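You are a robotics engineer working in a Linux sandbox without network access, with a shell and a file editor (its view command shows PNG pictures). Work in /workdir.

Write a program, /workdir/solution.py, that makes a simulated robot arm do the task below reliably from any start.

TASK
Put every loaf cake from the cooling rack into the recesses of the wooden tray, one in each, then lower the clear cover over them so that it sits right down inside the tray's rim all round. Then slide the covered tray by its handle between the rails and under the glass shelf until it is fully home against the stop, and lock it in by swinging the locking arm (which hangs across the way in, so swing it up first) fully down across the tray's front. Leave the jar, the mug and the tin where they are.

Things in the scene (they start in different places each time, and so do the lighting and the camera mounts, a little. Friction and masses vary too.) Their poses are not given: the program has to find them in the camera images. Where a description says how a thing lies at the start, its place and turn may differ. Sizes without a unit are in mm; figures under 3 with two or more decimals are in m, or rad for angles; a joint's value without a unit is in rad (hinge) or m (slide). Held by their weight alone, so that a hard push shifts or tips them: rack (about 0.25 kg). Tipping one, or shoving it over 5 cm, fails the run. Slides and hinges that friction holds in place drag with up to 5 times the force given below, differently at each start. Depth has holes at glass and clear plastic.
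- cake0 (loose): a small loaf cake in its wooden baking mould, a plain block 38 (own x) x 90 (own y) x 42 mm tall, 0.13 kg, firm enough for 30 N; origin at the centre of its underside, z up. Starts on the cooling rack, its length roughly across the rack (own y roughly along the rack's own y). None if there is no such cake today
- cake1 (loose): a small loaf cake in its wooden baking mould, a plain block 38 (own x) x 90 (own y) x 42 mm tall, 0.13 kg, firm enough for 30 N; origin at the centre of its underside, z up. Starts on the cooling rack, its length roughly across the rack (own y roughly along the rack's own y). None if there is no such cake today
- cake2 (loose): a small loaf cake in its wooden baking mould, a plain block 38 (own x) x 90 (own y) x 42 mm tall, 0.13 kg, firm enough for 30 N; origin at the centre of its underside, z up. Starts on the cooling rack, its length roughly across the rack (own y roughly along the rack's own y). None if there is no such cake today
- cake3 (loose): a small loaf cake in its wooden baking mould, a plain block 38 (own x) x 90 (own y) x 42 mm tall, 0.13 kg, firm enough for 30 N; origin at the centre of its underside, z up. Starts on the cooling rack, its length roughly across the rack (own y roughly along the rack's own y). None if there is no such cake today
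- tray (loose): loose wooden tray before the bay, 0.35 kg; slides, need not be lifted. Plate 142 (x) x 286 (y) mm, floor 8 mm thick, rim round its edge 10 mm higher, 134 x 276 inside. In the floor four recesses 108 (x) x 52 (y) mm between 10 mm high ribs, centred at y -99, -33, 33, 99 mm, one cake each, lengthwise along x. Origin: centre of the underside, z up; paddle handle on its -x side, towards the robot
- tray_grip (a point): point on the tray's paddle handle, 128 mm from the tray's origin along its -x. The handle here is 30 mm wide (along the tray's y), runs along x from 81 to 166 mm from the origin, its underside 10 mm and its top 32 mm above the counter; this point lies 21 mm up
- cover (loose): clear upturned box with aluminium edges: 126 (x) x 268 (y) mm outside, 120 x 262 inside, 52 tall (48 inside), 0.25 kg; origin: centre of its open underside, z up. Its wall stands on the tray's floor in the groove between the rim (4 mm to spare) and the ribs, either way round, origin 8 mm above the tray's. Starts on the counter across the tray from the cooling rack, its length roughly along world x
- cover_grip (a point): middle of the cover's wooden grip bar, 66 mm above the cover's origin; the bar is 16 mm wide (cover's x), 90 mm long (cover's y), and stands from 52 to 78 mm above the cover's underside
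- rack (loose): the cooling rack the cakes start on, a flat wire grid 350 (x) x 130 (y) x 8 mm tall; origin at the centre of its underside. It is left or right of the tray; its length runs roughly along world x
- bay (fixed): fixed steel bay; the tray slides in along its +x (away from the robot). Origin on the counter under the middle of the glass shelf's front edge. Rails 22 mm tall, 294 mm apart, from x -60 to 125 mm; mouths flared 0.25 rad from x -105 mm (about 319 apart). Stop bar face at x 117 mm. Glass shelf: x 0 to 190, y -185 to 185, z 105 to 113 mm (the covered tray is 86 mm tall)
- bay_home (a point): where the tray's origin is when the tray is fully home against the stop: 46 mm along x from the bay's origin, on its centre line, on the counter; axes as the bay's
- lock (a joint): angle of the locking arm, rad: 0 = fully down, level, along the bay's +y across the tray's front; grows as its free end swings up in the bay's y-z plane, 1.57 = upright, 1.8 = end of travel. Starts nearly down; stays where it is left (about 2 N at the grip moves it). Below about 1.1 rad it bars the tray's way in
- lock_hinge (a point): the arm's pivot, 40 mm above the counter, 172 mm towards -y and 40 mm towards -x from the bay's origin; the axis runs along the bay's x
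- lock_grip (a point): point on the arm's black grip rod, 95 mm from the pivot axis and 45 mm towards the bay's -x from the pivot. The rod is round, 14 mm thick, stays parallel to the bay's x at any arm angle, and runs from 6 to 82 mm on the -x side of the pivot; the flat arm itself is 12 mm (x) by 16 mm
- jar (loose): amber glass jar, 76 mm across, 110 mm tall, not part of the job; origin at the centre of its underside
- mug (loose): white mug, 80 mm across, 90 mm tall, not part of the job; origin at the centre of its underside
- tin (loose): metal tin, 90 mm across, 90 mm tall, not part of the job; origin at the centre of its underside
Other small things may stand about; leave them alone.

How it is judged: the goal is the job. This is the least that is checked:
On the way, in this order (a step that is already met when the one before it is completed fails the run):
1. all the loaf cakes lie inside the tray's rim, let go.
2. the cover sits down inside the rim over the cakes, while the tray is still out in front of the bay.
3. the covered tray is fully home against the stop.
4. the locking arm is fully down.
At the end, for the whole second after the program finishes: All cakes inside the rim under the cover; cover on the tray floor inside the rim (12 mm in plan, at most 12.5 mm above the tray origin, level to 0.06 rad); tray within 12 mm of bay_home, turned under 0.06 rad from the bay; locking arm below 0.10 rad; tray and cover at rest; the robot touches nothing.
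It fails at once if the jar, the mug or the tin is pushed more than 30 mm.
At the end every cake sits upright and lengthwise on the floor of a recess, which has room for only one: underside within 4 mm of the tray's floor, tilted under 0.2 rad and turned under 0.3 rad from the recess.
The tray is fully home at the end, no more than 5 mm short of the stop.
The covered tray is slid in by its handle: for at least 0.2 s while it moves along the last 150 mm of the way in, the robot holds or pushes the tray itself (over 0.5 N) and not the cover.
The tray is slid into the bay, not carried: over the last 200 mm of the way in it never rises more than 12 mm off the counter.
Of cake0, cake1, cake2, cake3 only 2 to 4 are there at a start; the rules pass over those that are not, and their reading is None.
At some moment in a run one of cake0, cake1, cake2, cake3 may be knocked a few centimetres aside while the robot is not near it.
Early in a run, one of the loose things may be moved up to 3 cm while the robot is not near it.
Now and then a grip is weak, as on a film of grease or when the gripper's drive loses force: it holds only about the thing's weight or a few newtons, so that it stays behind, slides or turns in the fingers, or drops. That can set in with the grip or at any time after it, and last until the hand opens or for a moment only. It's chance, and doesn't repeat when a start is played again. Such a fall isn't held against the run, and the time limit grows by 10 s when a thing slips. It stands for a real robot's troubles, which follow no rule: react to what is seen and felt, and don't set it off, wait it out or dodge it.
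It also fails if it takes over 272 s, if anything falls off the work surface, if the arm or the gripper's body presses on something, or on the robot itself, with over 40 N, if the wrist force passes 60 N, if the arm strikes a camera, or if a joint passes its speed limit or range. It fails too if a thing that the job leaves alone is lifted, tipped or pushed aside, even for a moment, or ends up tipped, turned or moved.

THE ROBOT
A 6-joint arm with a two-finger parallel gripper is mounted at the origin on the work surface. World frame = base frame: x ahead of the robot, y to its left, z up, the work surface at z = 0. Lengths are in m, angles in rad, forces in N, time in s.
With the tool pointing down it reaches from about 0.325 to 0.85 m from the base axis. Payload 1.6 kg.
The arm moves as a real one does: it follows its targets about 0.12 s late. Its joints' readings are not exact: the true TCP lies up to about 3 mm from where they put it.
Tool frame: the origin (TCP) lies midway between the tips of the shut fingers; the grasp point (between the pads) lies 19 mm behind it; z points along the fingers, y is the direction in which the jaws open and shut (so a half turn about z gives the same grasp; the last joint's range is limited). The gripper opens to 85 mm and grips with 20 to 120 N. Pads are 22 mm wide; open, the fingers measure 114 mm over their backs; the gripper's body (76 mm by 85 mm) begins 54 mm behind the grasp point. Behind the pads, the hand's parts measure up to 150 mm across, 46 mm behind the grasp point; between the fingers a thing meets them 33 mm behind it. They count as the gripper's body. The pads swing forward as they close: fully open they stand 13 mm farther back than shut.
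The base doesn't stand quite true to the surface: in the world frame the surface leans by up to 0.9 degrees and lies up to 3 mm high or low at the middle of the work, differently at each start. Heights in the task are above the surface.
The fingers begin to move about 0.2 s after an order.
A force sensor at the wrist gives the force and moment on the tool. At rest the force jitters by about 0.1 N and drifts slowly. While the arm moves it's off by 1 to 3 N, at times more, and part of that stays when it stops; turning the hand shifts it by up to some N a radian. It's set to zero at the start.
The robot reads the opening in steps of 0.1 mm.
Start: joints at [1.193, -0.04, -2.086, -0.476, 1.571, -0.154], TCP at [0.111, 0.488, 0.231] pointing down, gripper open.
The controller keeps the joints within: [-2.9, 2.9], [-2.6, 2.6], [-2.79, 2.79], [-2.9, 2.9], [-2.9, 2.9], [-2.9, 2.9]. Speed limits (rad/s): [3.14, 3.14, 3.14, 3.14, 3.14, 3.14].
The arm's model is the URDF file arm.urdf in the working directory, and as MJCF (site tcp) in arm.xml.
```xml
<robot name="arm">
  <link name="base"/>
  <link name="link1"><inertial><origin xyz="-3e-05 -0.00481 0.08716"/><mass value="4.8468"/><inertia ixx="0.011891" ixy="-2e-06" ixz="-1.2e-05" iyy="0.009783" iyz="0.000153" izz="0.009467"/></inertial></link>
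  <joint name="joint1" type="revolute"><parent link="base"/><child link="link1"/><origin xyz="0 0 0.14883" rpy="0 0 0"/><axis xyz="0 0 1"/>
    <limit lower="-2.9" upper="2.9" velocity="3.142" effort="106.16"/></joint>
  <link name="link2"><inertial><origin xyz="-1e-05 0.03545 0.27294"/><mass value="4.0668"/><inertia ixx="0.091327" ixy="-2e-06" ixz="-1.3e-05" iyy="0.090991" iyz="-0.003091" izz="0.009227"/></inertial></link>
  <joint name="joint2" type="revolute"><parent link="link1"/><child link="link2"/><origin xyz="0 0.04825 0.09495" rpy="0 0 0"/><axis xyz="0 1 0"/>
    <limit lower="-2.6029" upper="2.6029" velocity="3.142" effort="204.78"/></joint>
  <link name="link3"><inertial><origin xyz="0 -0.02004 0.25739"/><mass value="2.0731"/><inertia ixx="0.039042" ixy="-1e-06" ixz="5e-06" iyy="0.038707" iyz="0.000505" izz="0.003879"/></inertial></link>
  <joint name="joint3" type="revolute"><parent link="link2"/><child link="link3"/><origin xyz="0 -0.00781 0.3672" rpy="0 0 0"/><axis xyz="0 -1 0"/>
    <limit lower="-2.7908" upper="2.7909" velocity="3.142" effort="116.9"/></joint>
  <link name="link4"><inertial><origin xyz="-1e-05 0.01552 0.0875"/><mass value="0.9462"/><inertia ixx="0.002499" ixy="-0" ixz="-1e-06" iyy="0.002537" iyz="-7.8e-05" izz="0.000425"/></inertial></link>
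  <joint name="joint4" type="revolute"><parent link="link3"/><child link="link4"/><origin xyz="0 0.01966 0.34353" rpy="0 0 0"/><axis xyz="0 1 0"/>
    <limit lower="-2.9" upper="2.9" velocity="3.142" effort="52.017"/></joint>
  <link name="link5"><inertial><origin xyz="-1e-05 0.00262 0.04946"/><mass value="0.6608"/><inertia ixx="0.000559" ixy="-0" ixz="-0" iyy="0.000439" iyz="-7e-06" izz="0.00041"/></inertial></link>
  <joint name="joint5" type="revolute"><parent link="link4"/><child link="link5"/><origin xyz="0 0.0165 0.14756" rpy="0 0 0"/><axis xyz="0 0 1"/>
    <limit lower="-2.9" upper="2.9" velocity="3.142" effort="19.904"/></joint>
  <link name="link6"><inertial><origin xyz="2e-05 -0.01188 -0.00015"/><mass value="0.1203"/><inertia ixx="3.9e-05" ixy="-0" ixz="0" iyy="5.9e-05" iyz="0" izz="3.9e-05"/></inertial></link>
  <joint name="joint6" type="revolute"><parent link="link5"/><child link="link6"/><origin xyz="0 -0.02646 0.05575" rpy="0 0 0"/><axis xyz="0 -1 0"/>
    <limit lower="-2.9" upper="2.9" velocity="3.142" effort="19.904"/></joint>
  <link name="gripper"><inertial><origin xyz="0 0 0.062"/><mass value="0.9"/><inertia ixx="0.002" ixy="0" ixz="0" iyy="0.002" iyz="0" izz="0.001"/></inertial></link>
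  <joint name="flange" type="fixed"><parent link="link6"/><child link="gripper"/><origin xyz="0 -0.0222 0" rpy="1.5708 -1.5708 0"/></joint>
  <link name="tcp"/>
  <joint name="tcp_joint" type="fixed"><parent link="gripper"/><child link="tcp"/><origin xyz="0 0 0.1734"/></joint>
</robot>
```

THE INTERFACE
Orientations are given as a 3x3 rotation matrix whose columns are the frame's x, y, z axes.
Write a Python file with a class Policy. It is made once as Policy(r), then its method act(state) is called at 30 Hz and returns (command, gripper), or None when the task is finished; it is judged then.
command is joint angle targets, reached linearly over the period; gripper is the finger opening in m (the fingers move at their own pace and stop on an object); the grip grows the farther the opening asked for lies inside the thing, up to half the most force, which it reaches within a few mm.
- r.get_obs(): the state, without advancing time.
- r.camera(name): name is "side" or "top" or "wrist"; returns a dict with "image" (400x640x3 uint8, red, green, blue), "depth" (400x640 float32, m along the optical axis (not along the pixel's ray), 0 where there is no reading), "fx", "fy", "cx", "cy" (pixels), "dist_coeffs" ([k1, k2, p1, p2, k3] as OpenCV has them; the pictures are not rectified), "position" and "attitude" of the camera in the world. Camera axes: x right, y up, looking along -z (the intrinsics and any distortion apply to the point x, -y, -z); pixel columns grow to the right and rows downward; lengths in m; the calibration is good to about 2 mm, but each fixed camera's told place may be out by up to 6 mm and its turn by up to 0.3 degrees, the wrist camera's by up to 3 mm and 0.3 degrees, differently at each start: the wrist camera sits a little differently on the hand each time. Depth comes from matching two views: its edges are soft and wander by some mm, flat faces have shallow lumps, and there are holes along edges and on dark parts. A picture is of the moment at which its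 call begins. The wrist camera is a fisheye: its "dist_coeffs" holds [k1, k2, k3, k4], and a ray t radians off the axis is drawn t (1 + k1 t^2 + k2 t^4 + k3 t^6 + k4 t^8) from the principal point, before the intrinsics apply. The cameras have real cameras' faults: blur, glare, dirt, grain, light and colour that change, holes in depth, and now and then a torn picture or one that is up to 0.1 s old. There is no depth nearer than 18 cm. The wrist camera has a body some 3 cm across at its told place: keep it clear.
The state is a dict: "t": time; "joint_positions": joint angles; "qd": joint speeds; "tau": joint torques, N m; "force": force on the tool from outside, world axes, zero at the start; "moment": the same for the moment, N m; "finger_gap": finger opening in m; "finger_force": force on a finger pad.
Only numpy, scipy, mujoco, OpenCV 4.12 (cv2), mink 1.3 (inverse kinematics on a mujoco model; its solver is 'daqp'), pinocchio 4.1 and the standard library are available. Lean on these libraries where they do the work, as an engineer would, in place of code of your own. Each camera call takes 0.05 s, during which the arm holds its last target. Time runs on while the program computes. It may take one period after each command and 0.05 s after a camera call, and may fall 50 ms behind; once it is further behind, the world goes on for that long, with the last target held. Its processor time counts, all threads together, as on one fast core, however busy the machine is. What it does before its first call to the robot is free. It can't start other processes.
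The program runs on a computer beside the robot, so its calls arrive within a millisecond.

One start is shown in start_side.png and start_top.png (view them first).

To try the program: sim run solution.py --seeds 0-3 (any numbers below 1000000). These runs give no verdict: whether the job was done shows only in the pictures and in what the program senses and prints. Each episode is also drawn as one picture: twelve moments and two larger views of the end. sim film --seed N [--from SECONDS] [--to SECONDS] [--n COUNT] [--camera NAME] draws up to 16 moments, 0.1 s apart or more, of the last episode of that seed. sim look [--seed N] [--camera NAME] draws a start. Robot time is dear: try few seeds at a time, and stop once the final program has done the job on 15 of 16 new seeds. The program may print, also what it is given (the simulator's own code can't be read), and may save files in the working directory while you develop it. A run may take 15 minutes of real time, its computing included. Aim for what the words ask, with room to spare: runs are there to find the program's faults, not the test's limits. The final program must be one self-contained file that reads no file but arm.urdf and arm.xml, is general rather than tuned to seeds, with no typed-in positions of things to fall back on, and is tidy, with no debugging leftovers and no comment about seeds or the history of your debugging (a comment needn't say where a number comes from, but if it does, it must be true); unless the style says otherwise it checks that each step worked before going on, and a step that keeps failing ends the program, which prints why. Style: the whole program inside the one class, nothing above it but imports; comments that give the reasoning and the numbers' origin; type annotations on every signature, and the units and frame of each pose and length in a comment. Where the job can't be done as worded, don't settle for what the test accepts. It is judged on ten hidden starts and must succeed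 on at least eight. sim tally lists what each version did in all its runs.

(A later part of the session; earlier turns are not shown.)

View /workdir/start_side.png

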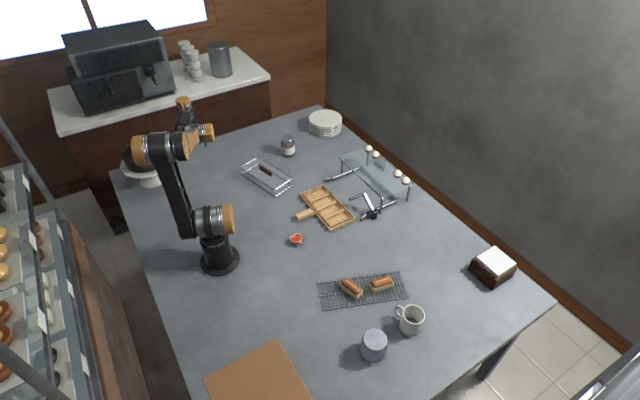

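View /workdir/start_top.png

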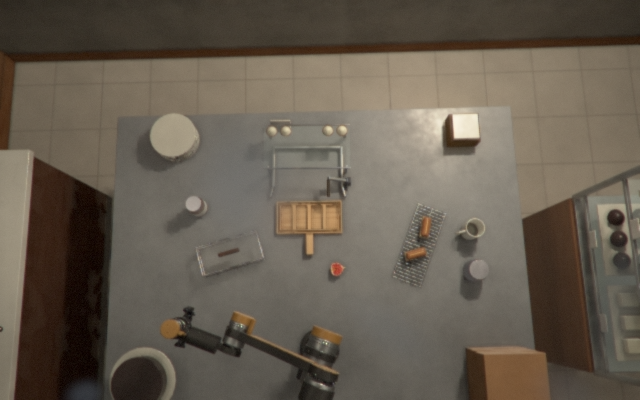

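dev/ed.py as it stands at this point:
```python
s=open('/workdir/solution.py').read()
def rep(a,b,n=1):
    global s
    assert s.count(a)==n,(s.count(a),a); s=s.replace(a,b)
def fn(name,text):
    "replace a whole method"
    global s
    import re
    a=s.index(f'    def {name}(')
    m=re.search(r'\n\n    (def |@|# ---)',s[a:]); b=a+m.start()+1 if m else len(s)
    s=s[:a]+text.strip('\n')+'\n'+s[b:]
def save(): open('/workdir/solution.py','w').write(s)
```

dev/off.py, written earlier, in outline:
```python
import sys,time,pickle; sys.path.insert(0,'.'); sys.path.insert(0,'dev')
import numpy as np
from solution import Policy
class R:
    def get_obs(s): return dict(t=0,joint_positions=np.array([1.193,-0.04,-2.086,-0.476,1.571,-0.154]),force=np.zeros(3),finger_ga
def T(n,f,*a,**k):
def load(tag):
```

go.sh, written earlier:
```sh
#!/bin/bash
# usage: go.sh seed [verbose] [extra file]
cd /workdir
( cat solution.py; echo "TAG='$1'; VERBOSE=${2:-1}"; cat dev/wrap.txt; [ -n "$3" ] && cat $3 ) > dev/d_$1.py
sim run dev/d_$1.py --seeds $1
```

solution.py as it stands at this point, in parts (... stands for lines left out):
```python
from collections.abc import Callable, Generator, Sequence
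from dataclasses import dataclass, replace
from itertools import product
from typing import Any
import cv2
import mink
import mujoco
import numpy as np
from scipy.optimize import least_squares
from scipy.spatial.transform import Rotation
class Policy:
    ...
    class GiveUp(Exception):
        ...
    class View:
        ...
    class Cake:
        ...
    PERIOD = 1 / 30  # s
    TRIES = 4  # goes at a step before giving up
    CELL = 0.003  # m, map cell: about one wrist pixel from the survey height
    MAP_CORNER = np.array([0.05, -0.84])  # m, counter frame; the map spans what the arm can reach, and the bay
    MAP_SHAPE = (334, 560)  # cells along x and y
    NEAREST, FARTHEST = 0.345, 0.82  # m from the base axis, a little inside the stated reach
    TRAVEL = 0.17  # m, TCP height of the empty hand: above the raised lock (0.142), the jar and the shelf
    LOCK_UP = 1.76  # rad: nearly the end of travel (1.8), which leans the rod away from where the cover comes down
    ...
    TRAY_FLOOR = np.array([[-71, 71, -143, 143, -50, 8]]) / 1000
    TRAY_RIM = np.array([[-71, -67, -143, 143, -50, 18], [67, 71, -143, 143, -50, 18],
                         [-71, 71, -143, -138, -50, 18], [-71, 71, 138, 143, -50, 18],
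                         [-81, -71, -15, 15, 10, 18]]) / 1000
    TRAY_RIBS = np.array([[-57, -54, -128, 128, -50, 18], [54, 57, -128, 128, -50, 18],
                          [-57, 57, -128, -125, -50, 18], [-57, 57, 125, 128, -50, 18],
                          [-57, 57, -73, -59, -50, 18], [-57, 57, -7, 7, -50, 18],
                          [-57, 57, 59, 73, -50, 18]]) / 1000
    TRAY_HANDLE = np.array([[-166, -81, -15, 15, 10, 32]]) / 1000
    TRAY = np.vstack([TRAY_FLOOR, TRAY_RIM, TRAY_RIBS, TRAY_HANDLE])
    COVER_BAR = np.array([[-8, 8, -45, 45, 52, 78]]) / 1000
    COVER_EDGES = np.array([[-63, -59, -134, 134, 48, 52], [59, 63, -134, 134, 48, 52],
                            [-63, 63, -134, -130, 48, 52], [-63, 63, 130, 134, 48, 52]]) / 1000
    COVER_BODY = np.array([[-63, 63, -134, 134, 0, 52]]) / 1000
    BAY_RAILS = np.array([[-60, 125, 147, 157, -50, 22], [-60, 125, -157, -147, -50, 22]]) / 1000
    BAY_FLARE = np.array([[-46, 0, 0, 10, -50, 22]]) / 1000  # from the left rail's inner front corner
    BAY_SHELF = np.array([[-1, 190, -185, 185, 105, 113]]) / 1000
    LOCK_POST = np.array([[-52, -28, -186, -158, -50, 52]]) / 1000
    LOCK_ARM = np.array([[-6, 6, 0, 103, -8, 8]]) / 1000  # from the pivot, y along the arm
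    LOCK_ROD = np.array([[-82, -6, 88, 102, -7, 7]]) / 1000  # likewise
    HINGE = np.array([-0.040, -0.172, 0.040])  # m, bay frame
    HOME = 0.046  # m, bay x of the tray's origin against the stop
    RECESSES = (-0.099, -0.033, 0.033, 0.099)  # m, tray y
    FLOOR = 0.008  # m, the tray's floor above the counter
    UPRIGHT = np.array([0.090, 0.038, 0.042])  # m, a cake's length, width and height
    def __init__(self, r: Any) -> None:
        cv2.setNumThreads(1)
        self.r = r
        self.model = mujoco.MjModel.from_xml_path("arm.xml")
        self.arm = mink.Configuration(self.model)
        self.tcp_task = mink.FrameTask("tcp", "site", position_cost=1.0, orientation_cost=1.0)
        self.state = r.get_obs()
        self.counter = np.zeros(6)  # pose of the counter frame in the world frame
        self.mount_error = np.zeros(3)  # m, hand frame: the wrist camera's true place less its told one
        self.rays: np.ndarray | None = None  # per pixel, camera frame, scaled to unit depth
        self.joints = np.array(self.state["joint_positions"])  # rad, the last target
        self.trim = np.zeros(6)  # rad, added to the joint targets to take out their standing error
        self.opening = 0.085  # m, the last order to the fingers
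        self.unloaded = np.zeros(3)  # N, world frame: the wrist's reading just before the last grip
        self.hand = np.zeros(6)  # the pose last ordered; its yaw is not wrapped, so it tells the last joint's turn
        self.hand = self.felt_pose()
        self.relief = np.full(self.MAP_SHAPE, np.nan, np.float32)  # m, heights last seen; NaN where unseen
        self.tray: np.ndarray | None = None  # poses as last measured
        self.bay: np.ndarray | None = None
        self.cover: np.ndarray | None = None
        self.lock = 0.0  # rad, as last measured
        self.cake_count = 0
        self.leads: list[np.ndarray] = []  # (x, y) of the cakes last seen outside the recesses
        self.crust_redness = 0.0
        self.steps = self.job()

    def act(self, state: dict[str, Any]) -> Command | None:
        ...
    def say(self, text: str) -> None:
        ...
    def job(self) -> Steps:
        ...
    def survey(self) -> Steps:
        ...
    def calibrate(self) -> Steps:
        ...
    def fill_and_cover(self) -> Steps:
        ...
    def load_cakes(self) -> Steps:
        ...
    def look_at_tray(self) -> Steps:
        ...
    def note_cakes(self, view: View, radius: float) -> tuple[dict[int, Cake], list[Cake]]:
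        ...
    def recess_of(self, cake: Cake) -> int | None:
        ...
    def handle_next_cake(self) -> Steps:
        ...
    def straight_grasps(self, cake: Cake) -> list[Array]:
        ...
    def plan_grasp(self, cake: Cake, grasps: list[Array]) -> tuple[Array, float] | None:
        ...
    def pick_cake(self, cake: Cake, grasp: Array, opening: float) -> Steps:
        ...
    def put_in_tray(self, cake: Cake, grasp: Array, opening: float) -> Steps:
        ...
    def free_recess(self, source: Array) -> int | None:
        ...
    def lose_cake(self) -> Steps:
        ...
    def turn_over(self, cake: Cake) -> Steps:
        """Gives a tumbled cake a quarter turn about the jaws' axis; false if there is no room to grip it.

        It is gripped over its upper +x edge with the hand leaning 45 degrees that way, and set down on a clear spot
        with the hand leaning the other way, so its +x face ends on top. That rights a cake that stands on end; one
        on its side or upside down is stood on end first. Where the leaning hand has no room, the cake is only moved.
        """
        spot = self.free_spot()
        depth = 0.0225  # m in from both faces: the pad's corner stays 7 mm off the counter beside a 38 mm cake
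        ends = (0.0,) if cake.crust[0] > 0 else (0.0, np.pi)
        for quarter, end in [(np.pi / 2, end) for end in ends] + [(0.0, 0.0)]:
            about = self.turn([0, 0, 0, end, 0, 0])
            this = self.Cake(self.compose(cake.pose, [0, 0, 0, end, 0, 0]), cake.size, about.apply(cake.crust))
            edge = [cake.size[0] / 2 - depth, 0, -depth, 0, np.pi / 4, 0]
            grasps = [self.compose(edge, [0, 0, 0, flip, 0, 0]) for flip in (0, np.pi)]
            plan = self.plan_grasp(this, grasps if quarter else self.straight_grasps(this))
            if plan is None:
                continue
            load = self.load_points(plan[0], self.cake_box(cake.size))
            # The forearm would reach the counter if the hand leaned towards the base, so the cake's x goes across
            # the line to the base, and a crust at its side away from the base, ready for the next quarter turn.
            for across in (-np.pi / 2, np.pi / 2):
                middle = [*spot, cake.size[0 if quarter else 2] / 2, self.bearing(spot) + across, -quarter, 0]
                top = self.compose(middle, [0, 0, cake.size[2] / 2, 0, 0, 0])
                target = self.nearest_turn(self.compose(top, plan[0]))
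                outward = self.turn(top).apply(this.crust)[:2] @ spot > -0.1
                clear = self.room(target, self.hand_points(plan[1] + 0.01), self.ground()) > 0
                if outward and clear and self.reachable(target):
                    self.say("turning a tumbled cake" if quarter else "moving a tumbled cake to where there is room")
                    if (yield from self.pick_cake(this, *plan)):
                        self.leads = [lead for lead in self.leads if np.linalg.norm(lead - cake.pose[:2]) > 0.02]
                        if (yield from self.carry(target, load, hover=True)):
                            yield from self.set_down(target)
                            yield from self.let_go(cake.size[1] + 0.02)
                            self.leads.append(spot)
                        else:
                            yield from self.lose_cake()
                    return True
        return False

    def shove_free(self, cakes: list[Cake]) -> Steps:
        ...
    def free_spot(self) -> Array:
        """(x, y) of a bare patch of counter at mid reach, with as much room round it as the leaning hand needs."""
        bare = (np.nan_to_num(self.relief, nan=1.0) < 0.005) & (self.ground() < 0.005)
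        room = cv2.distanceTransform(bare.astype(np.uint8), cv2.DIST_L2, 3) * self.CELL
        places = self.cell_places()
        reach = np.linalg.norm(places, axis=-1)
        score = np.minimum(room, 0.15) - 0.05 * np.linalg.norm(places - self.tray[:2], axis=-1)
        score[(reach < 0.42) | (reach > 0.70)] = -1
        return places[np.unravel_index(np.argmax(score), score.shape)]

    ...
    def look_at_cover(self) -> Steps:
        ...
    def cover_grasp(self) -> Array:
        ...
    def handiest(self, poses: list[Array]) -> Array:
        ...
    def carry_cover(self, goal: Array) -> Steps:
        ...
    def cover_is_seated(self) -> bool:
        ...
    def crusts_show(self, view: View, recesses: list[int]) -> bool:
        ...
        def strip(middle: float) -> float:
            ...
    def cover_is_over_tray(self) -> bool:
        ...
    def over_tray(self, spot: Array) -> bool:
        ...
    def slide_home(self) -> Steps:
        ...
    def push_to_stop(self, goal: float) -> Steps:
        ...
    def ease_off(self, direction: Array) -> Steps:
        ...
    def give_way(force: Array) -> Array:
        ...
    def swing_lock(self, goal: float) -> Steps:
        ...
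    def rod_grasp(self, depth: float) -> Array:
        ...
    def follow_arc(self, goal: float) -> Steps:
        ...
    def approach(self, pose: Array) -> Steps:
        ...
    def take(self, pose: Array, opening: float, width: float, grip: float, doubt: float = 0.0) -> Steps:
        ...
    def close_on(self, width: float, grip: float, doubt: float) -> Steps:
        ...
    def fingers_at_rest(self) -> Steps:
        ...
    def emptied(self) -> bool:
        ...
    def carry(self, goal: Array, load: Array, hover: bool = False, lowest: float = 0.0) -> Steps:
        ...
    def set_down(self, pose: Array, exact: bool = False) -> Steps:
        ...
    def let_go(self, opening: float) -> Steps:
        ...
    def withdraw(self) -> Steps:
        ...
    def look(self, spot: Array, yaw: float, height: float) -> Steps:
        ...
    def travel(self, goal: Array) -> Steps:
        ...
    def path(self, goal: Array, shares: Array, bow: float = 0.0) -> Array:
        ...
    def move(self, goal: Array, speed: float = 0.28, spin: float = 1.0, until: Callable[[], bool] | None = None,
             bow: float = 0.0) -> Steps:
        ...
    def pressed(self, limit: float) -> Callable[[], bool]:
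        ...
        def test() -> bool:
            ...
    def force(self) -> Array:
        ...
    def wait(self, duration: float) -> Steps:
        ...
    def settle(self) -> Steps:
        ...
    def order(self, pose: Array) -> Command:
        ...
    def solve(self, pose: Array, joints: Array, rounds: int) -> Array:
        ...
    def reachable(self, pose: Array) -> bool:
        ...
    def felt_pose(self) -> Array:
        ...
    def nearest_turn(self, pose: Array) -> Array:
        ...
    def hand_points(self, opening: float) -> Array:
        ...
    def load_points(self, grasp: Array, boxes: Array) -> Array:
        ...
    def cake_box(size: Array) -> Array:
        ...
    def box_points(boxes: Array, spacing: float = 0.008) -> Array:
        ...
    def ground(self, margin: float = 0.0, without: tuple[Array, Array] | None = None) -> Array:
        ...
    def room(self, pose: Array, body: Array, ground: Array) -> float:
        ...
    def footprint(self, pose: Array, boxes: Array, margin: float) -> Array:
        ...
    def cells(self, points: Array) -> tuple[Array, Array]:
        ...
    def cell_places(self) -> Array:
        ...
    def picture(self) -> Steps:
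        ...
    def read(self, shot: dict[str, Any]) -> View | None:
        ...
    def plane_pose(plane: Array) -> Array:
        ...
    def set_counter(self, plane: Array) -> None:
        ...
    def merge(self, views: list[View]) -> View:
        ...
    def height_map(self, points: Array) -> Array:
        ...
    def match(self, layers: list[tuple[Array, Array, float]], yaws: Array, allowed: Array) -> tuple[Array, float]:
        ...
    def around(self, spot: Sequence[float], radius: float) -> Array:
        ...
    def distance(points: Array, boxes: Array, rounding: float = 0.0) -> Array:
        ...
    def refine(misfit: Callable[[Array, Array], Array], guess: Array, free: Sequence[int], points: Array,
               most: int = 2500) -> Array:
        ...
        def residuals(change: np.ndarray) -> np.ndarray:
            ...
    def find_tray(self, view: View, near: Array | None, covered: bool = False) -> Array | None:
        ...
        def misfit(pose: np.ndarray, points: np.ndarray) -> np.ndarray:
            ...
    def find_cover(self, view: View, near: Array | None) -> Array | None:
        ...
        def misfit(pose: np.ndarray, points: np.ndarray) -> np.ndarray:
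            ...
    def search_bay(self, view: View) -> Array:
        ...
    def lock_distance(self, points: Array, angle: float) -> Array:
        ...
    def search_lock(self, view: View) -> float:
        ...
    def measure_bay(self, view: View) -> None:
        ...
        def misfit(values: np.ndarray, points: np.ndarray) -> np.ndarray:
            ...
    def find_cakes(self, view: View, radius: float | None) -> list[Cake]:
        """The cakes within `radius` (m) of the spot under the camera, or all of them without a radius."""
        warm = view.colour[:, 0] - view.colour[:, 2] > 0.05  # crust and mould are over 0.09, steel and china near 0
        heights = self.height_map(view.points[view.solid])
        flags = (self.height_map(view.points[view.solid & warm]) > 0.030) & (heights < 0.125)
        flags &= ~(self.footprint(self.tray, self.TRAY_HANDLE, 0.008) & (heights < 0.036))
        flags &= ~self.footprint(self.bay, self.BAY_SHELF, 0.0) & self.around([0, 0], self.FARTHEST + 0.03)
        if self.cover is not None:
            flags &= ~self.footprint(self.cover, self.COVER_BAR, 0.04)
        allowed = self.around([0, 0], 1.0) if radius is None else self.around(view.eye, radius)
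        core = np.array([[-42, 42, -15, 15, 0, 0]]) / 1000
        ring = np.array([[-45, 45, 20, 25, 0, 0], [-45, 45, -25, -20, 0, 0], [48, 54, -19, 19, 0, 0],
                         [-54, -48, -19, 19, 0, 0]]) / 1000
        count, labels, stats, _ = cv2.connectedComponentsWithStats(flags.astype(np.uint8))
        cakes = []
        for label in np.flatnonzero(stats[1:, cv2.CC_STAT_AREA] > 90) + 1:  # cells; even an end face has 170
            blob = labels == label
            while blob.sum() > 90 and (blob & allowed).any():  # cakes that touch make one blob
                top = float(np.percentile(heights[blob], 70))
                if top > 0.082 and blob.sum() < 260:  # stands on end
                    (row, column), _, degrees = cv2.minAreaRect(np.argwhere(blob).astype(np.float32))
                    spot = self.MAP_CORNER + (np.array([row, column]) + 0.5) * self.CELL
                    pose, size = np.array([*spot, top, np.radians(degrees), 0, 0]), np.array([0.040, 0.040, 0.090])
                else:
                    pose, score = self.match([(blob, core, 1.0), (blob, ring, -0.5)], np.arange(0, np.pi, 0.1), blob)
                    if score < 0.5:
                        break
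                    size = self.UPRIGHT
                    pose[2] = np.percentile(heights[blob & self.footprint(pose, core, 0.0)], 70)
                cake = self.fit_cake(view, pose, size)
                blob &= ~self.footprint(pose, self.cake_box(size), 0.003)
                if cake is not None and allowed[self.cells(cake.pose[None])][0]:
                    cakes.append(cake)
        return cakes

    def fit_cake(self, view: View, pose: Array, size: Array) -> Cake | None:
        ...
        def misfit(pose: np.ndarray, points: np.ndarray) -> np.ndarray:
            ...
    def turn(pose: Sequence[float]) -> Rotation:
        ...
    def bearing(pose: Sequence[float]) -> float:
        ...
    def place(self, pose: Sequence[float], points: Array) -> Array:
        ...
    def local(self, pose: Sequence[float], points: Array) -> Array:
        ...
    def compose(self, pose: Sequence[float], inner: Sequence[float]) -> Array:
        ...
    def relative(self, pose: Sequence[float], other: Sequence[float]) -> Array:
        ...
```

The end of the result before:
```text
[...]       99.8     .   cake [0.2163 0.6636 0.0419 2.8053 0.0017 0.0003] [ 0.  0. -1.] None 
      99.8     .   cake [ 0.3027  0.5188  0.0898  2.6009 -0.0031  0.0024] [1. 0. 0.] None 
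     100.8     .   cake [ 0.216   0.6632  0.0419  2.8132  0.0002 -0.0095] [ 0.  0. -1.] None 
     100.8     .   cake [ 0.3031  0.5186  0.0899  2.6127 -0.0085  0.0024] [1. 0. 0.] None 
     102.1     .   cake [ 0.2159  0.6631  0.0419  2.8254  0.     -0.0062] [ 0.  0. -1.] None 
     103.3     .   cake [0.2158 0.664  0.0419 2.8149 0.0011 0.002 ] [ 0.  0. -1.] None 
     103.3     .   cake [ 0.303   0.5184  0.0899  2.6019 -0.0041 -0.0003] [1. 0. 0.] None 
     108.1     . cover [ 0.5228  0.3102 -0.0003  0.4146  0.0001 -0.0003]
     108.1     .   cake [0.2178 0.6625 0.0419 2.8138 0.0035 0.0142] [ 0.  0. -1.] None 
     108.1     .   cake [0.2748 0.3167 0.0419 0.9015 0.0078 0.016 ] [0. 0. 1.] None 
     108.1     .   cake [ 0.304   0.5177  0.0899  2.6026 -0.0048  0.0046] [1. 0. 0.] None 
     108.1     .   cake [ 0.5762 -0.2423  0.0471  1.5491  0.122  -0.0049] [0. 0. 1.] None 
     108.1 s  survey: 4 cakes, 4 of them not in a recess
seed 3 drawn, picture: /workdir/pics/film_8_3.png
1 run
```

```bash
cd /workdir; cat > dev/e3.py <<'E'
from ed import *
fn('fit_cake','''
    def fit_cake(self, view: View, pose: Array, on_end: bool) -> Cake | None:
        """Fits a cake to the points about a rough pose, each way up that it might be; None if it is no cake.

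        The shape tells how it lies, since the crust is rounded and the mould is square; colour is too easily washed
        out by glare. It is asked only which way the crust faces when that is sideways.
        """
        size = np.array([0.040, 0.040, 0.090]) if on_end else self.UPRIGHT
        close = np.flatnonzero(np.abs(view.points[:, :2] - pose[:2]).max(axis=1) < 0.06)
        own = self.local(pose, view.points[close])
        about = self.distance(own, self.cake_box(size * [1, 1, 0] + [0, 0, 0.03]) + [0, 0, 0, 0, 0, 0.02]) < 0.005
        close, own = close[about], own[about]
        top = (own[:, 2] > -0.010) & view.solid[close]
        if top.sum() < 30:
            return None
        redness = view.colour[close[top], 0] - view.colour[close[top], 1]
        redder = (redness - redness.mean()) @ own[top, :2]  # direction in which the top gets redder
        if on_end:
            quarters = np.round(np.arctan2(redder[1], redder[0]) / (np.pi / 2))
            pose, lies = self.compose(pose, [0, 0, 0, quarters * np.pi / 2, 0, 0]), [([2, 1, 0], [1, 0, 0])]
        else:
            lies = [([0, 1, 2], [0, 0, 1]), ([0, 1, 2], [0, 0, -1]), ([0, 2, 1], [0, np.sign(redder[1]), 0])]
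        fits = [self.fit_lie(view.points[close], self.Cake(pose, self.UPRIGHT[order], np.array(crust, float)))
                for order, crust in lies]
        cake, error = fits[int(np.argmin([error for _, error in fits]))]
        return cake if error < 0.002 else None

    def fit_lie(self, points: Array, cake: Cake) -> tuple[Cake, float]:
        """Refines the pose of a cake that lies one given way up; also returns the points' mean misfit (m)."""
        # From depth pictures: the crust is the upper 14 mm, 2 mm slimmer than the mould and rounded to 11 mm.
        whole, sides, outward = self.cake_box(cake.size), np.repeat(cake.crust, 2), np.array([-1, 1] * 3)
        mould = whole - 0.014 * outward * (sides == outward)
        dome = whole - 0.002 * outward * (sides == 0)

        def misfit(pose: np.ndarray, points: np.ndarray) -> np.ndarray:
            own = self.local(pose, points)
            return np.minimum(self.distance(own, mould), self.distance(own, dome, 0.011))
        pose = self.refine(misfit, cake.pose, range(6), points, most=1000)
        return replace(cake, pose=pose), float(np.minimum(np.abs(misfit(pose, points)), 0.003).mean())
''')
rep("        self.crust_redness = 0.0\n","")
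rep('''                if top > 0.082 and blob.sum() < 260:  # stands on end
''','''                on_end = bool(top > 0.082 and blob.sum() < 260)
                if on_end:
''')
rep("cake = self.fit_cake(view, pose, size)","cake = self.fit_cake(view, pose, on_end)")
rep('''                top = self.compose(middle, [0, 0, cake.size[2] / 2, 0, 0, 0])
                target = self.nearest_turn(self.compose(top, plan[0]))
                outward = self.turn(top).apply''','''                target = self.nearest_turn(self.compose(middle, plan[0] + [0, 0, cake.size[2] / 2, 0, 0, 0]))
                outward = self.turn(middle).apply''')
rep('''        score = np.minimum(room, 0.15) - 0.05 * np.linalg.norm(places - self.tray[:2], axis=-1)
        score[(reach < 0.42) | (reach > 0.70)] = -1''','''        score = np.minimum(room, 0.13) - 0.12 * np.linalg.norm(places - self.tray[:2], axis=-1)
        score[(reach < 0.42) | (reach > 0.72)] = -1''')
save()
E
cd dev; python e3.py; cd ..; sed -i 's/, red=o.crust_redness//' dev/wrap.txt
cat > dev/t4.py <<'E'
from off import *
import sys
class P(Policy):
    def fit_lie(s,pts,c):
        r=super().fit_lie(pts,c); s.acc.append((r[1]*1e3,len(pts))); return r
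    def fit_cake(s,v,pose,e):
        s.acc=[]; r=super().fit_cake(v,pose,e)
        if r is None: print('  NONE',pose,s.acc)
        else:
            es=[a[0] for a in s.acc]; ALL.append((tuple(r.crust),es))
            if VERB or r.crust[2]<=0 or min(es[1:])/es[0]<1.35: print('  ',TAG,round(s.tt,1),r.pose,r.crust,np.round(es,2),s.acc[0][1],round(np.linalg.norm(r.pose[:2]-v.eye[:2]),2),round(v.eye[2],2))
        return r
ALL=[];VERB=0
for TAG in sys.argv[1:]:
    D=load(TAG); p=P(R())
    for s in D['shots']:
        if s['bay'] is None: continue
        p,v=restore(s,p); p.tt=s['t']; p.find_cakes(v,0.19)
U=np.array([e for c,e in ALL if c[2]>0]); print(len(U),np.percentile(U,[0,10,50,90,100],axis=0),np.percentile(U[:,1:].min(1)/U[:,0],[0,10,50]))
E
OMP_NUM_THREADS=1 python dev/t4.py 1 2b 3 4 5
```

```text
   3 55.2 [0.3036 0.5184 0.0899 2.6132 0.0004 0.0029] [1. 0. 0.] [0.5] 1041 0.0 0.29
   3 56.2 [ 0.3031  0.5187  0.0898  2.6031  0.0122 -0.0061] [1. 0. 0.] [0.44] 956 0.08 0.29
   3 57.5 [ 0.3029  0.5184  0.09    2.6298  0.0051 -0.0033] [1. 0. 0.] [0.47] 1018 0.1 0.29
   3 78.4 [ 0.2464 -0.555   0.0898  0.4497 -0.0133 -0.0027] [1. 0. 0.] [0.51] 830 0.0 0.31
   3 99.8 [0.2163 0.6636 0.0419 2.8053 0.0017 0.0003] [ 0.  0. -1.] [1.55 0.58 0.82] 1575 0.0 0.29
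   3 99.8 [ 0.3027  0.5187  0.0898  2.6088 -0.0052  0.0031] [1. 0. 0.] [0.5] 802 0.17 0.29
   3 100.8 [ 0.216   0.6632  0.0419  2.8132  0.0002 -0.0095] [ 0.  0. -1.] [1.53 0.55 0.8 ] 1463 0.08 0.29
   3 100.8 [ 0.303   0.5187  0.0898  2.6163  0.0024 -0.0031] [1. 0. 0.] [0.44] 900 0.15 0.29
   3 102.1 [ 0.2159  0.6631  0.0419  2.8254  0.     -0.0062] [ 0.  0. -1.] [1.51 0.51 0.71] 1522 0.1 0.29
   3 103.3 [0.2158 0.664  0.0419 2.8149 0.0011 0.002 ] [ 0.  0. -1.] [1.52 0.58 1.18] 1536 0.1 0.29
   3 103.3 [ 0.3031  0.5184  0.0899  2.6043 -0.0083  0.0034] [1. 0. 0.] [0.52] 965 0.1 0.29
   3 104.8 [ 0.304   0.5177  0.0899  2.5985 -0.0053  0.0022] [1. 0. 0.] [0.49] 344 0.2 0.42
65 [[0.5006 1.1648 0.7548]
 [0.529  1.2098 0.8066]
 [0.5609 1.2738 0.9077]
 [0.6166 1.3328 1.1857]
 [0.6946 1.3977 1.257 ]] [1.3833 1.4401 1.6218]
```

```bash
cd /workdir; sed -i 's/return cake if error < 0.002 else None/return cake if error < 0.0012 else None  # m; true cakes fit to 0.7 mm or better/' solution.py
cat > dev/x_side.txt <<'E'
    def job(s):
        yield from s.survey(); yield from s.calibrate()
        lead = s.leads.pop(0)
        v = yield from s.look(lead, s.bearing(lead), 0.15)
        cake = min(s.find_cakes(v, 0.1), key=lambda c: np.linalg.norm(c.pose[:2] - lead))
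        cake.crust = np.array([0, 0, -1.0]); yield from s.turn_over(cake); spot = s.leads.pop()
        v = yield from s.look(spot, s.bearing(spot), 0.17)
        c = s.find_cakes(v, 0.06)[0]
        for q in (1, -1):
            cake = s.Cake(s.compose(c.pose, [0, 0, 0, q * np.pi / 2, 0, 0]), c.size[[1, 0, 2]], c.crust)
            if (yield from s.turn_over(cake)): break
        spot = s.leads[-1]
        for d, y in (((0.08, 0), 0.3), ((0, 0.1), -0.3), ((0, -0.1), 0), ((-0.08, 0), 0.0)):
            v = yield from s.look(spot + d, s.bearing(spot) + y, 0.15); s.find_cakes(v, 0.19)
        s.dbg('SETUP DONE')
        yield from s.load_cakes()
E
cat > dev/x_adj.txt <<'E'
    def job(s):
        yield from s.survey(); yield from s.calibrate()
        lead = max(s.leads, key=lambda l: l[0])
        v = yield from s.look(lead, s.bearing(lead), 0.15)
        a, b = sorted(s.find_cakes(v, 0.15), key=lambda c: -c.pose[0])[:2]
        rel = s.relative(a.pose, b.pose); sg = np.sign(rel[1])
        s.opening = 0.0
        yield from s.approach(s.compose(a.pose, [0, -sg * 0.045, -0.036, 0, 0, 0]))
        yield from s.move(s.nearest_turn(s.compose(a.pose, [0, -sg * 0.030 + rel[1] - sg * 0.036, -0.036, 0, 0, 0])), 0.03, until=s.pressed(8))
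        yield from s.move(s.nearest_turn(s.compose(s.hand, [0, -sg * 0.008, 0, 0, 0, 0])))
        yield from s.withdraw()
        s.dbg('SETUP DONE')
        yield from s.swing_lock(s.LOCK_UP)
        yield from s.load_cakes()
E
cat > dev/x_drop.txt <<'E'
    _n = 0; _drop = 0; _at = None
    def carry(s, goal, load, hover=False, lowest=0.0):
        s._n += 1
        key = ('cover' if lowest else 'cake', hover)
        s._seen = getattr(s, '_seen', {}); s._seen[key] = s._seen.get(key, 0) + 1
        when = DROPS.get((*key, s._seen[key]))
        start = s.hand[:2].copy(); left = 0
        g = super().carry(goal, load, hover, lowest)
        while True:
            try: q, o = next(g)
            except StopIteration as e: return e.value
            if when is not None and np.linalg.norm(s.hand[:2] - start) > when * np.linalg.norm(goal[:2] - start):
                when = None; left = 6; s.dbg('DROP', key, s.hand)
            if left: left -= 1; o = o + 0.012
            yield q, o
DROPS = {('cake', False, 1): 0.4, ('cake', True, 2): 0.5, ('cover', True, 1): 0.7}
E
dev/go.sh 6 1 dev/x_side.txt > data/o_6.txt 2>&1 & dev/go.sh 1 1 dev/x_adj.txt > data/o_1.txt 2>&1 & dev/go.sh 2 1 dev/x_drop.txt > data/o_2.txt 2>&1 & wait; cat data/o_6.txt data/o_1.txt data/o_2.txt | cut -c1-150
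```

```text
seed 6: ran (134.77 s, 4.08 s of it while the program computed)
  peaks (forces smoothed over 0.04 s; joint_speed as a share of its limit): {'wrist_N': 11.41, 'joint_speed': 0.79}
  printed:
       4.8     . tray [ 0.5722 -0.0068  0.     -0.0466  0.      0.    ]
       4.8     . cover [ 0.5209  0.3173 -0.0001  2.9    -0.0017  0.0019]
       4.8     .   cake [ 0.4343 -0.3656  0.0498  1.1603  0.006   0.0137] [0. 0. 1.] None 
       4.8     .   cake [ 0.5263 -0.3311  0.0496  2.1139 -0.0098 -0.0201] [0. 0. 1.] None 
       4.8     .   cake [ 0.617  -0.2891  0.0497  1.9658 -0.0004 -0.0077] [0. 0. 1.] None 
       4.8 s  survey: 3 cakes, 3 of them not in a recess
       8.2     . tray [ 0.5699 -0.0064  0.     -0.0473  0.      0.    ]
      12.1     . tray [ 0.571  -0.0053  0.     -0.0475  0.      0.    ]
      12.1     . calib [-0.0006  0.0005  0.    ] [0.     0.     0.0106 0.     0.0091 0.0009]
      14.9     .   cake [ 0.43   -0.3648  0.0499  1.1585 -0.0017  0.0075] [0. 0. 1.] None 
      14.9     .   cake [ 0.5221 -0.3294  0.0497  2.1201  0.0038 -0.0127] [0. 0. 1.] None 
      14.9 s  turning a tumbled cake
      22.5     . grip 0.037714000000000004 19.9 0.0373
      29.6     . down [ 0.5836  0.2455 -1.3149] [ 1.2 -0.2  4.1]
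      32.6     .   cake [ 0.3119  0.2821  0.0898  2.2991  0.0019 -0.0021] [1. 0. 0.] None 
      32.6 s  moving a tumbled cake to where there is room
      39.1     . grip 0.041638 21.8 0.0412
      45.2     . down [ 0.7546 -0.4205 -1.0308] [ 1.2 -0.7  5.1]
      47.8     .   cake [ 0.3972 -0.2053  0.0897  2.6839  0.0056 -0.0007] [1. 0. 0.] None 
      47.8     .   cake [ 0.523  -0.3295  0.0497  2.1162 -0.0001  0.0105] [0. 0. 1.] None 
      47.8     .   cake [ 0.6134 -0.2883  0.0498  1.9773 -0.0058 -0.0048] [0. 0. 1.] None 
      49.3     .   cake [ 0.411  -0.141   0.0899  2.4869 -0.0102 -0.0039] [1. 0. 0.] None 
      50.5     .   cake [ 0.411  -0.141   0.0897  2.4949  0.0083  0.0032] [1. 0. 0.] None 
      50.5     .   cake [ 0.5226 -0.33    0.0497  2.1187 -0.0022  0.0011] [0. 0. 1.] None 
      51.6     .   cake [ 0.4109 -0.1414  0.0898  2.5134 -0.0028 -0.004 ] [1. 0. 0.] None 
      51.6     . SETUP DONE
      52.5     .   cake [ 0.411  -0.1409  0.0898  2.5238  0.0027  0.003 ] [1. 0. 0.] None 
      52.5 s  moving a tumbled cake to where there is room
      59.0     . grip 0.037714000000000004 20.8 0.0373
      65.7     . down [0.8458 0.4812 0.8827] [0.9 0.6 4.7]
      69.8     .   cake [ 0.5228 -0.329   0.0498  2.1191 -0.0006  0.0113] [0. 0. 1.] None 
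      69.8     .   cake [ 0.6134 -0.2878  0.0499  1.9712  0.0032 -0.0117] [0. 0. 1.] None 
      74.6     . grip 0.037714000000000004 19.6 0.0373
      77.6     . tray [ 0.5678 -0.0057  0.     -0.0468  0.      0.    ]
      81.8     . down [0.6636 0.0504 0.6852] [ 2.3 -0.4  4.5]
      83.8     . tray [ 0.5678 -0.0056  0.     -0.0467  0.      0.    ]
      83.8     .   cake [0.5723 0.0927 0.0498 3.0975 0.0013 0.0153] [0. 0. 1.] 3 [-0.0001  0.0984  0.0498 -3.139 ]
      85.5     .   cake [ 0.5223 -0.3298  0.0498  2.1188  0.0011 -0.0222] [0. 0. 1.] None 
      90.0     . grip 0.037823 19.4 0.0374
      93.1     . tray [ 0.5678 -0.0056  0.     -0.0471  0.      0.    ]
      97.1     . down [0.6946 0.0528 0.6602] [ 2.3 -0.5  4.9]
      98.9     . tray [ 0.5678 -0.0056  0.     -0.0471  0.      0.    ]
      98.9     .   cake [ 0.5693  0.0263  0.0497  3.092  -0.0014 -0.022 ] [0. 0. 1.] 2 [0.     0.032  0.0497 3.1391]
      98.9     .   cake [ 0.5723  0.0922  0.0498  3.093  -0.002  -0.0081] [0. 0. 1.] 3 [-0.0001  0.0979  0.0498  3.1401]
     100.8     .   cake [ 0.3067  0.2886  0.0898 -0.8415  0.0062  0.0001] [1. 0. 0.] None 
     100.8 s  turning a tumbled cake
     108.4     . grip 0.037714000000000004 20.0 0.0373
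     115.1     . down [ 0.6526 -0.6678 -2.7833] [ 0.3 -0.5  3.9]
     118.0     .   cake [ 0.4017 -0.2048  0.0418  1.1092  0.0002 -0.0083] [0. 0. 1.] None 
     123.7     . grip 0.037714000000000004 19.5 0.0373
     127.3     . tray [ 0.5679 -0.0056  0.     -0.0469  0.      0.    ]
     131.2     . down [ 0.5947 -0.0158  0.2607] [ 1.6 -0.6  4.5]
     133.1     . tray [ 0.5678 -0.0056  0.     -0.0471  0.      0.    ]
     133.1     .   cake [ 0.5666 -0.0386  0.0499  3.0866 -0.0012  0.0083] [0. 0. 1.] 1 [ 0.0003 -0.033   0.0499  3.1337]
     133.1     .   cake [ 0.5691  0.0264  0.0498  3.0923  0.0003 -0.0175] [0. 0. 1.] 2 [-0.0002  0.032   0.0498  3.1394]
     133.1     .   cake [0.5718 0.0927 0.0499 3.0946 0.0081 0.0134] [0. 0. 1.] 3 [-0.0006  0.0985  0.0499 -3.1415]
     133.1 s  all 3 cakes lie in recesses
seed 6 drawn, picture: /workdir/pics/film_10_6.png
1 run
seed 1: ran (106.68 s, 4.73 s of it while the program computed)
  peaks (forces smoothed over 0.04 s; joint_speed as a share of its limit): {'wrist_N': 21.76, 'joint_speed': 0.61}
  printed:
       4.9     . tray [ 0.566  -0.0029  0.      0.0313  0.      0.    ]
       4.9     . cover [ 0.4209  0.3197 -0.      0.1087  0.0004 -0.0014]
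       4.9     .   cake [ 0.3455 -0.3145  0.05    1.7195  0.0027  0.0111] [0. 0. 1.] None 
       4.9     .   cake [ 0.447  -0.3048  0.0498  1.1537  0.0002 -0.0004] [0. 0. 1.] None 
       4.9     .   cake [ 0.528  -0.2897  0.0499  1.6639  0.0019  0.0039] [0. 0. 1.] None 
       4.9     .   cake [ 0.6143 -0.2847  0.0497  1.7173 -0.0003 -0.0203] [0. 0. 1.] None 
       4.9 s  survey: 4 cakes, 4 of them not in a recess
       8.3     . tray [ 0.5677 -0.0047  0.      0.0322  0.      0.    ]
      12.2     . tray [ 0.5628 -0.0063  0.      0.0309  0.      0.    ]
      12.2     . calib [ 0.0007 -0.0025  0.    ] [ 0.      0.      0.0064  0.      0.0108 -0.0025]
      14.8     .   cake [ 0.5224 -0.293   0.05    1.665  -0.0023 -0.0066] [0. 0. 1.] None 
      14.8     .   cake [ 0.6093 -0.2884  0.0498  1.6995 -0.0013  0.0161] [0. 0. 1.] None 
      21.7     . SETUP DONE
      24.4     . bay [ 0.7534 -0.0031  0.      0.066   0.      0.    ] 0.442
      27.2     . grip 0.013189000000000001 30.0 0.0125
      33.3     . bay [ 0.7535 -0.0031  0.      0.0662  0.      0.    ] 1.673
      33.3 s  the lock stands at 1.67 rad
      34.5     .   cake [ 0.5181 -0.2933  0.05    1.6891 -0.0042  0.007 ] [0. 0. 1.] None 
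      34.5     .   cake [ 0.5564 -0.2949  0.0498  1.689  -0.0033 -0.0028] [0. 0. 1.] None 
      34.5 s  no room for the fingers, so a cake is pushed out from the others
      43.1     .   cake [ 0.4416 -0.3085  0.0498  1.1569 -0.0009  0.0111] [0. 0. 1.] None 
      43.1     .   cake [ 0.5522 -0.2609  0.0499  1.6841 -0.0023 -0.0112] [0. 0. 1.] None 
      43.1     .   cake [ 0.5185 -0.2932  0.05    1.6865 -0.003   0.0216] [0. 0. 1.] None 
      48.4     . grip 0.037823 20.4 0.0374
      51.4     . tray [ 0.5624 -0.0063  0.      0.0328  0.      0.    ]
      55.6     . down [ 0.6102 -0.1725  0.8491] [0.7 0.9 4.7]
      57.6     . tray [0.5584 0.0016 0.     0.0791 0.     0.    ]
      57.6     .   cake [ 0.5432  0.1069  0.05    0.082  -0.0042  0.0008] [0. 0. 1.] 3 [-0.0069  0.1062  0.05    0.0029]
      59.0     .   cake [ 0.4415 -0.3085  0.0499  1.1559  0.0052  0.0065] [0. 0. 1.] None 
      59.0     .   cake [ 0.5528 -0.2606  0.0499  1.6963  0.0011  0.0088] [0. 0. 1.] None 
      64.2     . grip 0.037714000000000004 20.1 0.0373
      67.2     . tray [0.5584 0.0018 0.     0.0819 0.     0.    ]
      71.0     . down [ 0.5407 -0.0026  0.5144] [0.8 0.5 3.8]
      72.9     . tray [0.5583 0.0016 0.     0.0819 0.     0.    ]
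      72.9     .   cake [ 0.5433  0.1066  0.05    0.0858 -0.0026  0.0207] [0. 0. 1.] 3 [-0.0063  0.1059  0.05    0.0039]
      72.9     .   cake [0.5554 0.0342 0.0498 0.0774 0.0026 0.0191] [0. 0. 1.] 2 [-0.0002  0.0327  0.0498 -0.0045]
      74.6     .   cake [ 0.3401 -0.3184  0.0499  1.7138 -0.0003  0.006 ] [0. 0. 1.] None 
      74.6     .   cake [ 0.4414 -0.3087  0.0499  1.1509  0.0007  0.002 ] [0. 0. 1.] None 
      79.9     . grip 0.037714000000000004 19.9 0.0373
      83.6     . tray [0.5585 0.0017 0.     0.0828 0.     0.    ]
      87.5     . down [0.5816 0.0177 0.1969] [ 1.1 -0.2  4.7]
      89.3     . tray [0.5582 0.0017 0.     0.0821 0.     0.    ]
      89.3     .   cake [ 0.5436  0.107   0.05    0.0789 -0.0026  0.0025] [0. 0. 1.] 3 [-0.0059  0.1062  0.05   -0.0032]
      89.3     .   cake [ 0.5555  0.0347  0.0499  0.0831  0.0018 -0.0061] [0. 0. 1.] 2 [-0.0001  0.0331  0.0499  0.001 ]
      89.3     .   cake [ 0.5618 -0.0312  0.0499  0.084   0.0026 -0.0102] [0. 0. 1.] 1 [ 0.0009 -0.033   0.0499  0.002 ]
      91.3     .   cake [ 0.3397 -0.3185  0.05    1.7147 -0.      0.0024] [0. 0. 1.] None 
      95.8     . grip 0.037714000000000004 19.9 0.0373
      98.9     . tray [0.5585 0.0017 0.     0.0819 0.     0.    ]
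     103.0     . down [ 0.5367 -0.1172  0.1463] [ 0.5 -0.1  4.8]
     104.9     . tray [0.5583 0.0017 0.     0.0807 0.     0.    ]
     104.9     .   cake [0.5439 0.107  0.0499 0.0825 0.0034 0.0033] [0. 0. 1.] 3 [-0.0059  0.1062  0.0499  0.0018]
     104.9     .   cake [ 0.5553  0.0346  0.0499  0.0787 -0.0016  0.0052] [0. 0. 1.] 2 [-0.0004  0.033   0.0499 -0.002 ]
     104.9     .   cake [ 0.5613 -0.0308  0.0499  0.0823 -0.0017 -0.0257] [0. 0. 1.] 1 [ 0.0004 -0.0326  0.0499  0.0016]
     104.9     .   cake [ 0.5667 -0.0973  0.0501  0.0809  0.0002  0.0101] [0. 0. 1.] 0 [ 0.0004 -0.0993  0.0501  0.0002]
     104.9 s  all 4 cakes lie in recesses
seed 1 drawn, picture: /workdir/pics/film_9_1.png
1 run
seed 2: ran (151.08 s, 5.03 s of it while the program computed)
  peaks (forces smoothed over 0.04 s; joint_speed as a share of its limit): {'wrist_N': 25.91, 'joint_speed': 0.61}
  printed:
       4.9     . tray [ 0.5502  0.0287  0.     -0.1373  0.      0.    ]
       4.9     . cover [ 0.5113  0.3974 -0.0002  0.0228 -0.0013 -0.    ]
       4.9     .   cake [ 0.397  -0.3047  0.0499  3.1205  0.0044 -0.0275] [0. 0. 1.] None 
       4.9     .   cake [ 0.5462 -0.2935  0.0497  1.471   0.0035 -0.018 ] [0. 0. 1.] None 
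       4.9     .   cake [ 0.6312 -0.2997  0.0498  1.5928  0.0126 -0.0101] [0. 0. 1.] None 
       4.9 s  survey: 3 cakes, 3 of them not in a recess
       8.5     . tray [ 0.5528  0.031   0.     -0.1392  0.      0.    ]
      12.4     . tray [ 0.5519  0.0278  0.     -0.1406  0.      0.    ]
      12.4     . calib [ 0.0017 -0.0002  0.    ] [ 0.      0.     -0.0022  0.     -0.0043  0.0087]
      14.4     . bay [ 0.7485  0.0118  0.     -0.0762  0.      0.    ] 0.15
      17.3     . grip 0.013189000000000001 29.9 0.0125
      24.1     . bay [ 0.7484  0.0121  0.     -0.0765  0.      0.    ] 1.675
      24.1 s  the lock stands at 1.68 rad
      25.5     .   cake [ 0.4008 -0.3009  0.0501  3.1262 -0.0105  0.0198] [0. 0. 1.] None 
      25.5     .   cake [ 0.5492 -0.2909  0.0498  1.478   0.0016  0.0036] [0. 0. 1.] None 
      25.5     .   cake [ 0.6346 -0.2972  0.0499  1.5972 -0.0038 -0.0088] [0. 0. 1.] None 
      30.9     . grip 0.037714000000000004 20.2 0.0373
      32.6     . DROP ('cake', False) [ 0.5119 -0.1542  0.115  -1.0394 -0.0009 -0.0021]
      33.1 s  the cake slipped out of the fingers
      34.9     .   cake [ 0.5021 -0.1348  0.0525  2.3022 -0.1909 -0.2143] [0. 0. 1.] None 
      41.7     . grip 0.037714000000000004 20.1 0.0373
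      43.9     . tray [ 0.5539  0.0322  0.     -0.1398  0.      0.    ]
      48.1     . down [ 0.6448 -0.1399  0.2297] [1.6 0.2 4.3]
      50.1     . tray [ 0.5538  0.0324  0.     -0.1399  0.      0.    ]
      50.1     .   cake [ 0.5685  0.129   0.0497  3.0034  0.0003 -0.0108] [0. 0. 1.] 3 [ 0.0011  0.0977  0.0497 -3.1399]
      51.8     .   cake [ 0.6347 -0.2961  0.0498  1.5939  0.0031  0.0002] [0. 0. 1.] None 
      57.0     . grip 0.037714000000000004 20.0 0.0373
      60.4     . tray [ 0.5538  0.0324  0.     -0.1396  0.      0.    ]
      60.9     . DROP ('cake', True) [ 0.514   0.0563  0.1012 -0.1397  0.      0.    ]
      63.1     . down [ 1.8437 -0.3239 24.6661] [3.4 0.5 9.1]
      64.9     . tray [ 0.5553  0.0321  0.     -0.1479  0.      0.    ]
      64.9     .   cake [ 0.5536  0.0683  0.0499  3.077  -0.0005 -0.0018] [0. 0. 1.] 2 [-0.0069  0.0356  0.0499 -3.0583]
      64.9     .   cake [ 0.5703  0.1287  0.0497  3.0018  0.0032 -0.0062] [0. 0. 1.] 3 [ 0.0007  0.0978  0.0497 -3.1335]
      66.8     .   cake [ 0.4003 -0.3022  0.0499  3.1186  0.0015 -0.0102] [0. 0. 1.] None 
      71.4     . grip 0.037714000000000004 20.3 0.0373
      74.6     . tray [ 0.555   0.0324  0.     -0.1479  0.      0.    ]
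      78.6     . down [ 0.7324 -0.1875  0.2968] [ 1.6 -0.2  4.5]
      80.5     . tray [ 0.5551  0.0324  0.     -0.147   0.      0.    ]
      80.5     .   cake [ 0.5502 -0.0001  0.0499  2.9871 -0.0009  0.0217] [0. 0. 1.] 1 [-0.0001 -0.0328  0.0499  3.1341]
      80.5     .   cake [ 0.5525  0.0687  0.0499  3.0722  0.0017 -0.0547] [0. 0. 1.] 2 [-0.0078  0.0356  0.0499 -3.0641]
      80.5     .   cake [ 0.5703  0.1289  0.0497  2.9959  0.0009 -0.0151] [0. 0. 1.] 3 [ 0.001   0.0977  0.0497 -3.1403]
      80.5 s  all 3 cakes lie in recesses
      83.3     . cover [ 0.5138  0.402  -0.0001  0.0233 -0.0007 -0.0005]
      86.3     . grip 0.014824 58.8 0.0135
      88.2     . DROP ('cover', True) [ 0.5434  0.1364  0.1234 -1.6698 -0.0002  0.0011]
      88.7 s  the cover slipped out of the fingers
      90.6     . cover [0.552  0.0908 0.0173 2.9966 0.0384 0.0226]
      90.6 s  the cover is not seated
      93.4     . grip 0.014824 58.4 0.0135
      99.4     . down [0.626  0.385  0.5605] [1.2 1.8 5.1]
     101.4     . cover [ 0.5136  0.4012 -0.0001  0.0211 -0.     -0.0012]
     104.0     . tray [ 0.5553  0.0322  0.     -0.1516  0.      0.    ]
     104.0     .   cake [ 0.5499 -0.0002  0.0499  2.988  -0.0038  0.0111] [0. 0. 1.] 1 [-0.0005 -0.0329  0.0499  3.1396]
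     104.0     .   cake [ 0.5537  0.0691  0.0499  3.0627  0.0003 -0.0135] [0. 0. 1.] 2 [-0.0071  0.0362  0.0499 -3.0689]
     104.0     .   cake [ 0.5692  0.1275  0.0498  2.9875 -0.0009 -0.0163] [0. 0. 1.] 3 [-0.0007  0.0962  0.0498  3.139 ]
     104.0 s  all 3 cakes lie in recesses
     106.8     . cover [ 0.5134  0.4011 -0.0001  0.0221 -0.0014 -0.0004]
     109.8     . grip 0.014824 58.8 0.0135
     116.3     . down [ 0.7218 -0.4644 -0.8678] [1.5 0.  4.8]
     118.3     . cover [0.555  0.0323 0.0079 2.9865 0.0009 0.0004]
     118.3     . crusts True
     118.3 s  the cover is seated
     120.4     . tray [ 0.5558  0.032   0.     -0.1482  0.      0.    ]
     123.5     . grip 0.028885 58.6 0.0275
     135.2     . tray [ 0.7955  0.0086  0.     -0.0763  0.      0.    ]
     135.2 s  the tray is home, seen -1.2 mm from the stop
     136.1     . bay [ 0.7481  0.012   0.     -0.0745  0.      0.    ] 1.671
     139.0     . grip 0.013080000000000001 26.5 0.0125
     149.7     . bay [ 0.7481  0.0121  0.     -0.0758  0.      0.    ] -0.004
     149.7 s  the lock stands at -0.00 rad
     149.7 s  done: the tray is loaded, covered, home and locked in
seed 2 drawn, picture: /workdir/pics/film_11_2.png
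1 run
```

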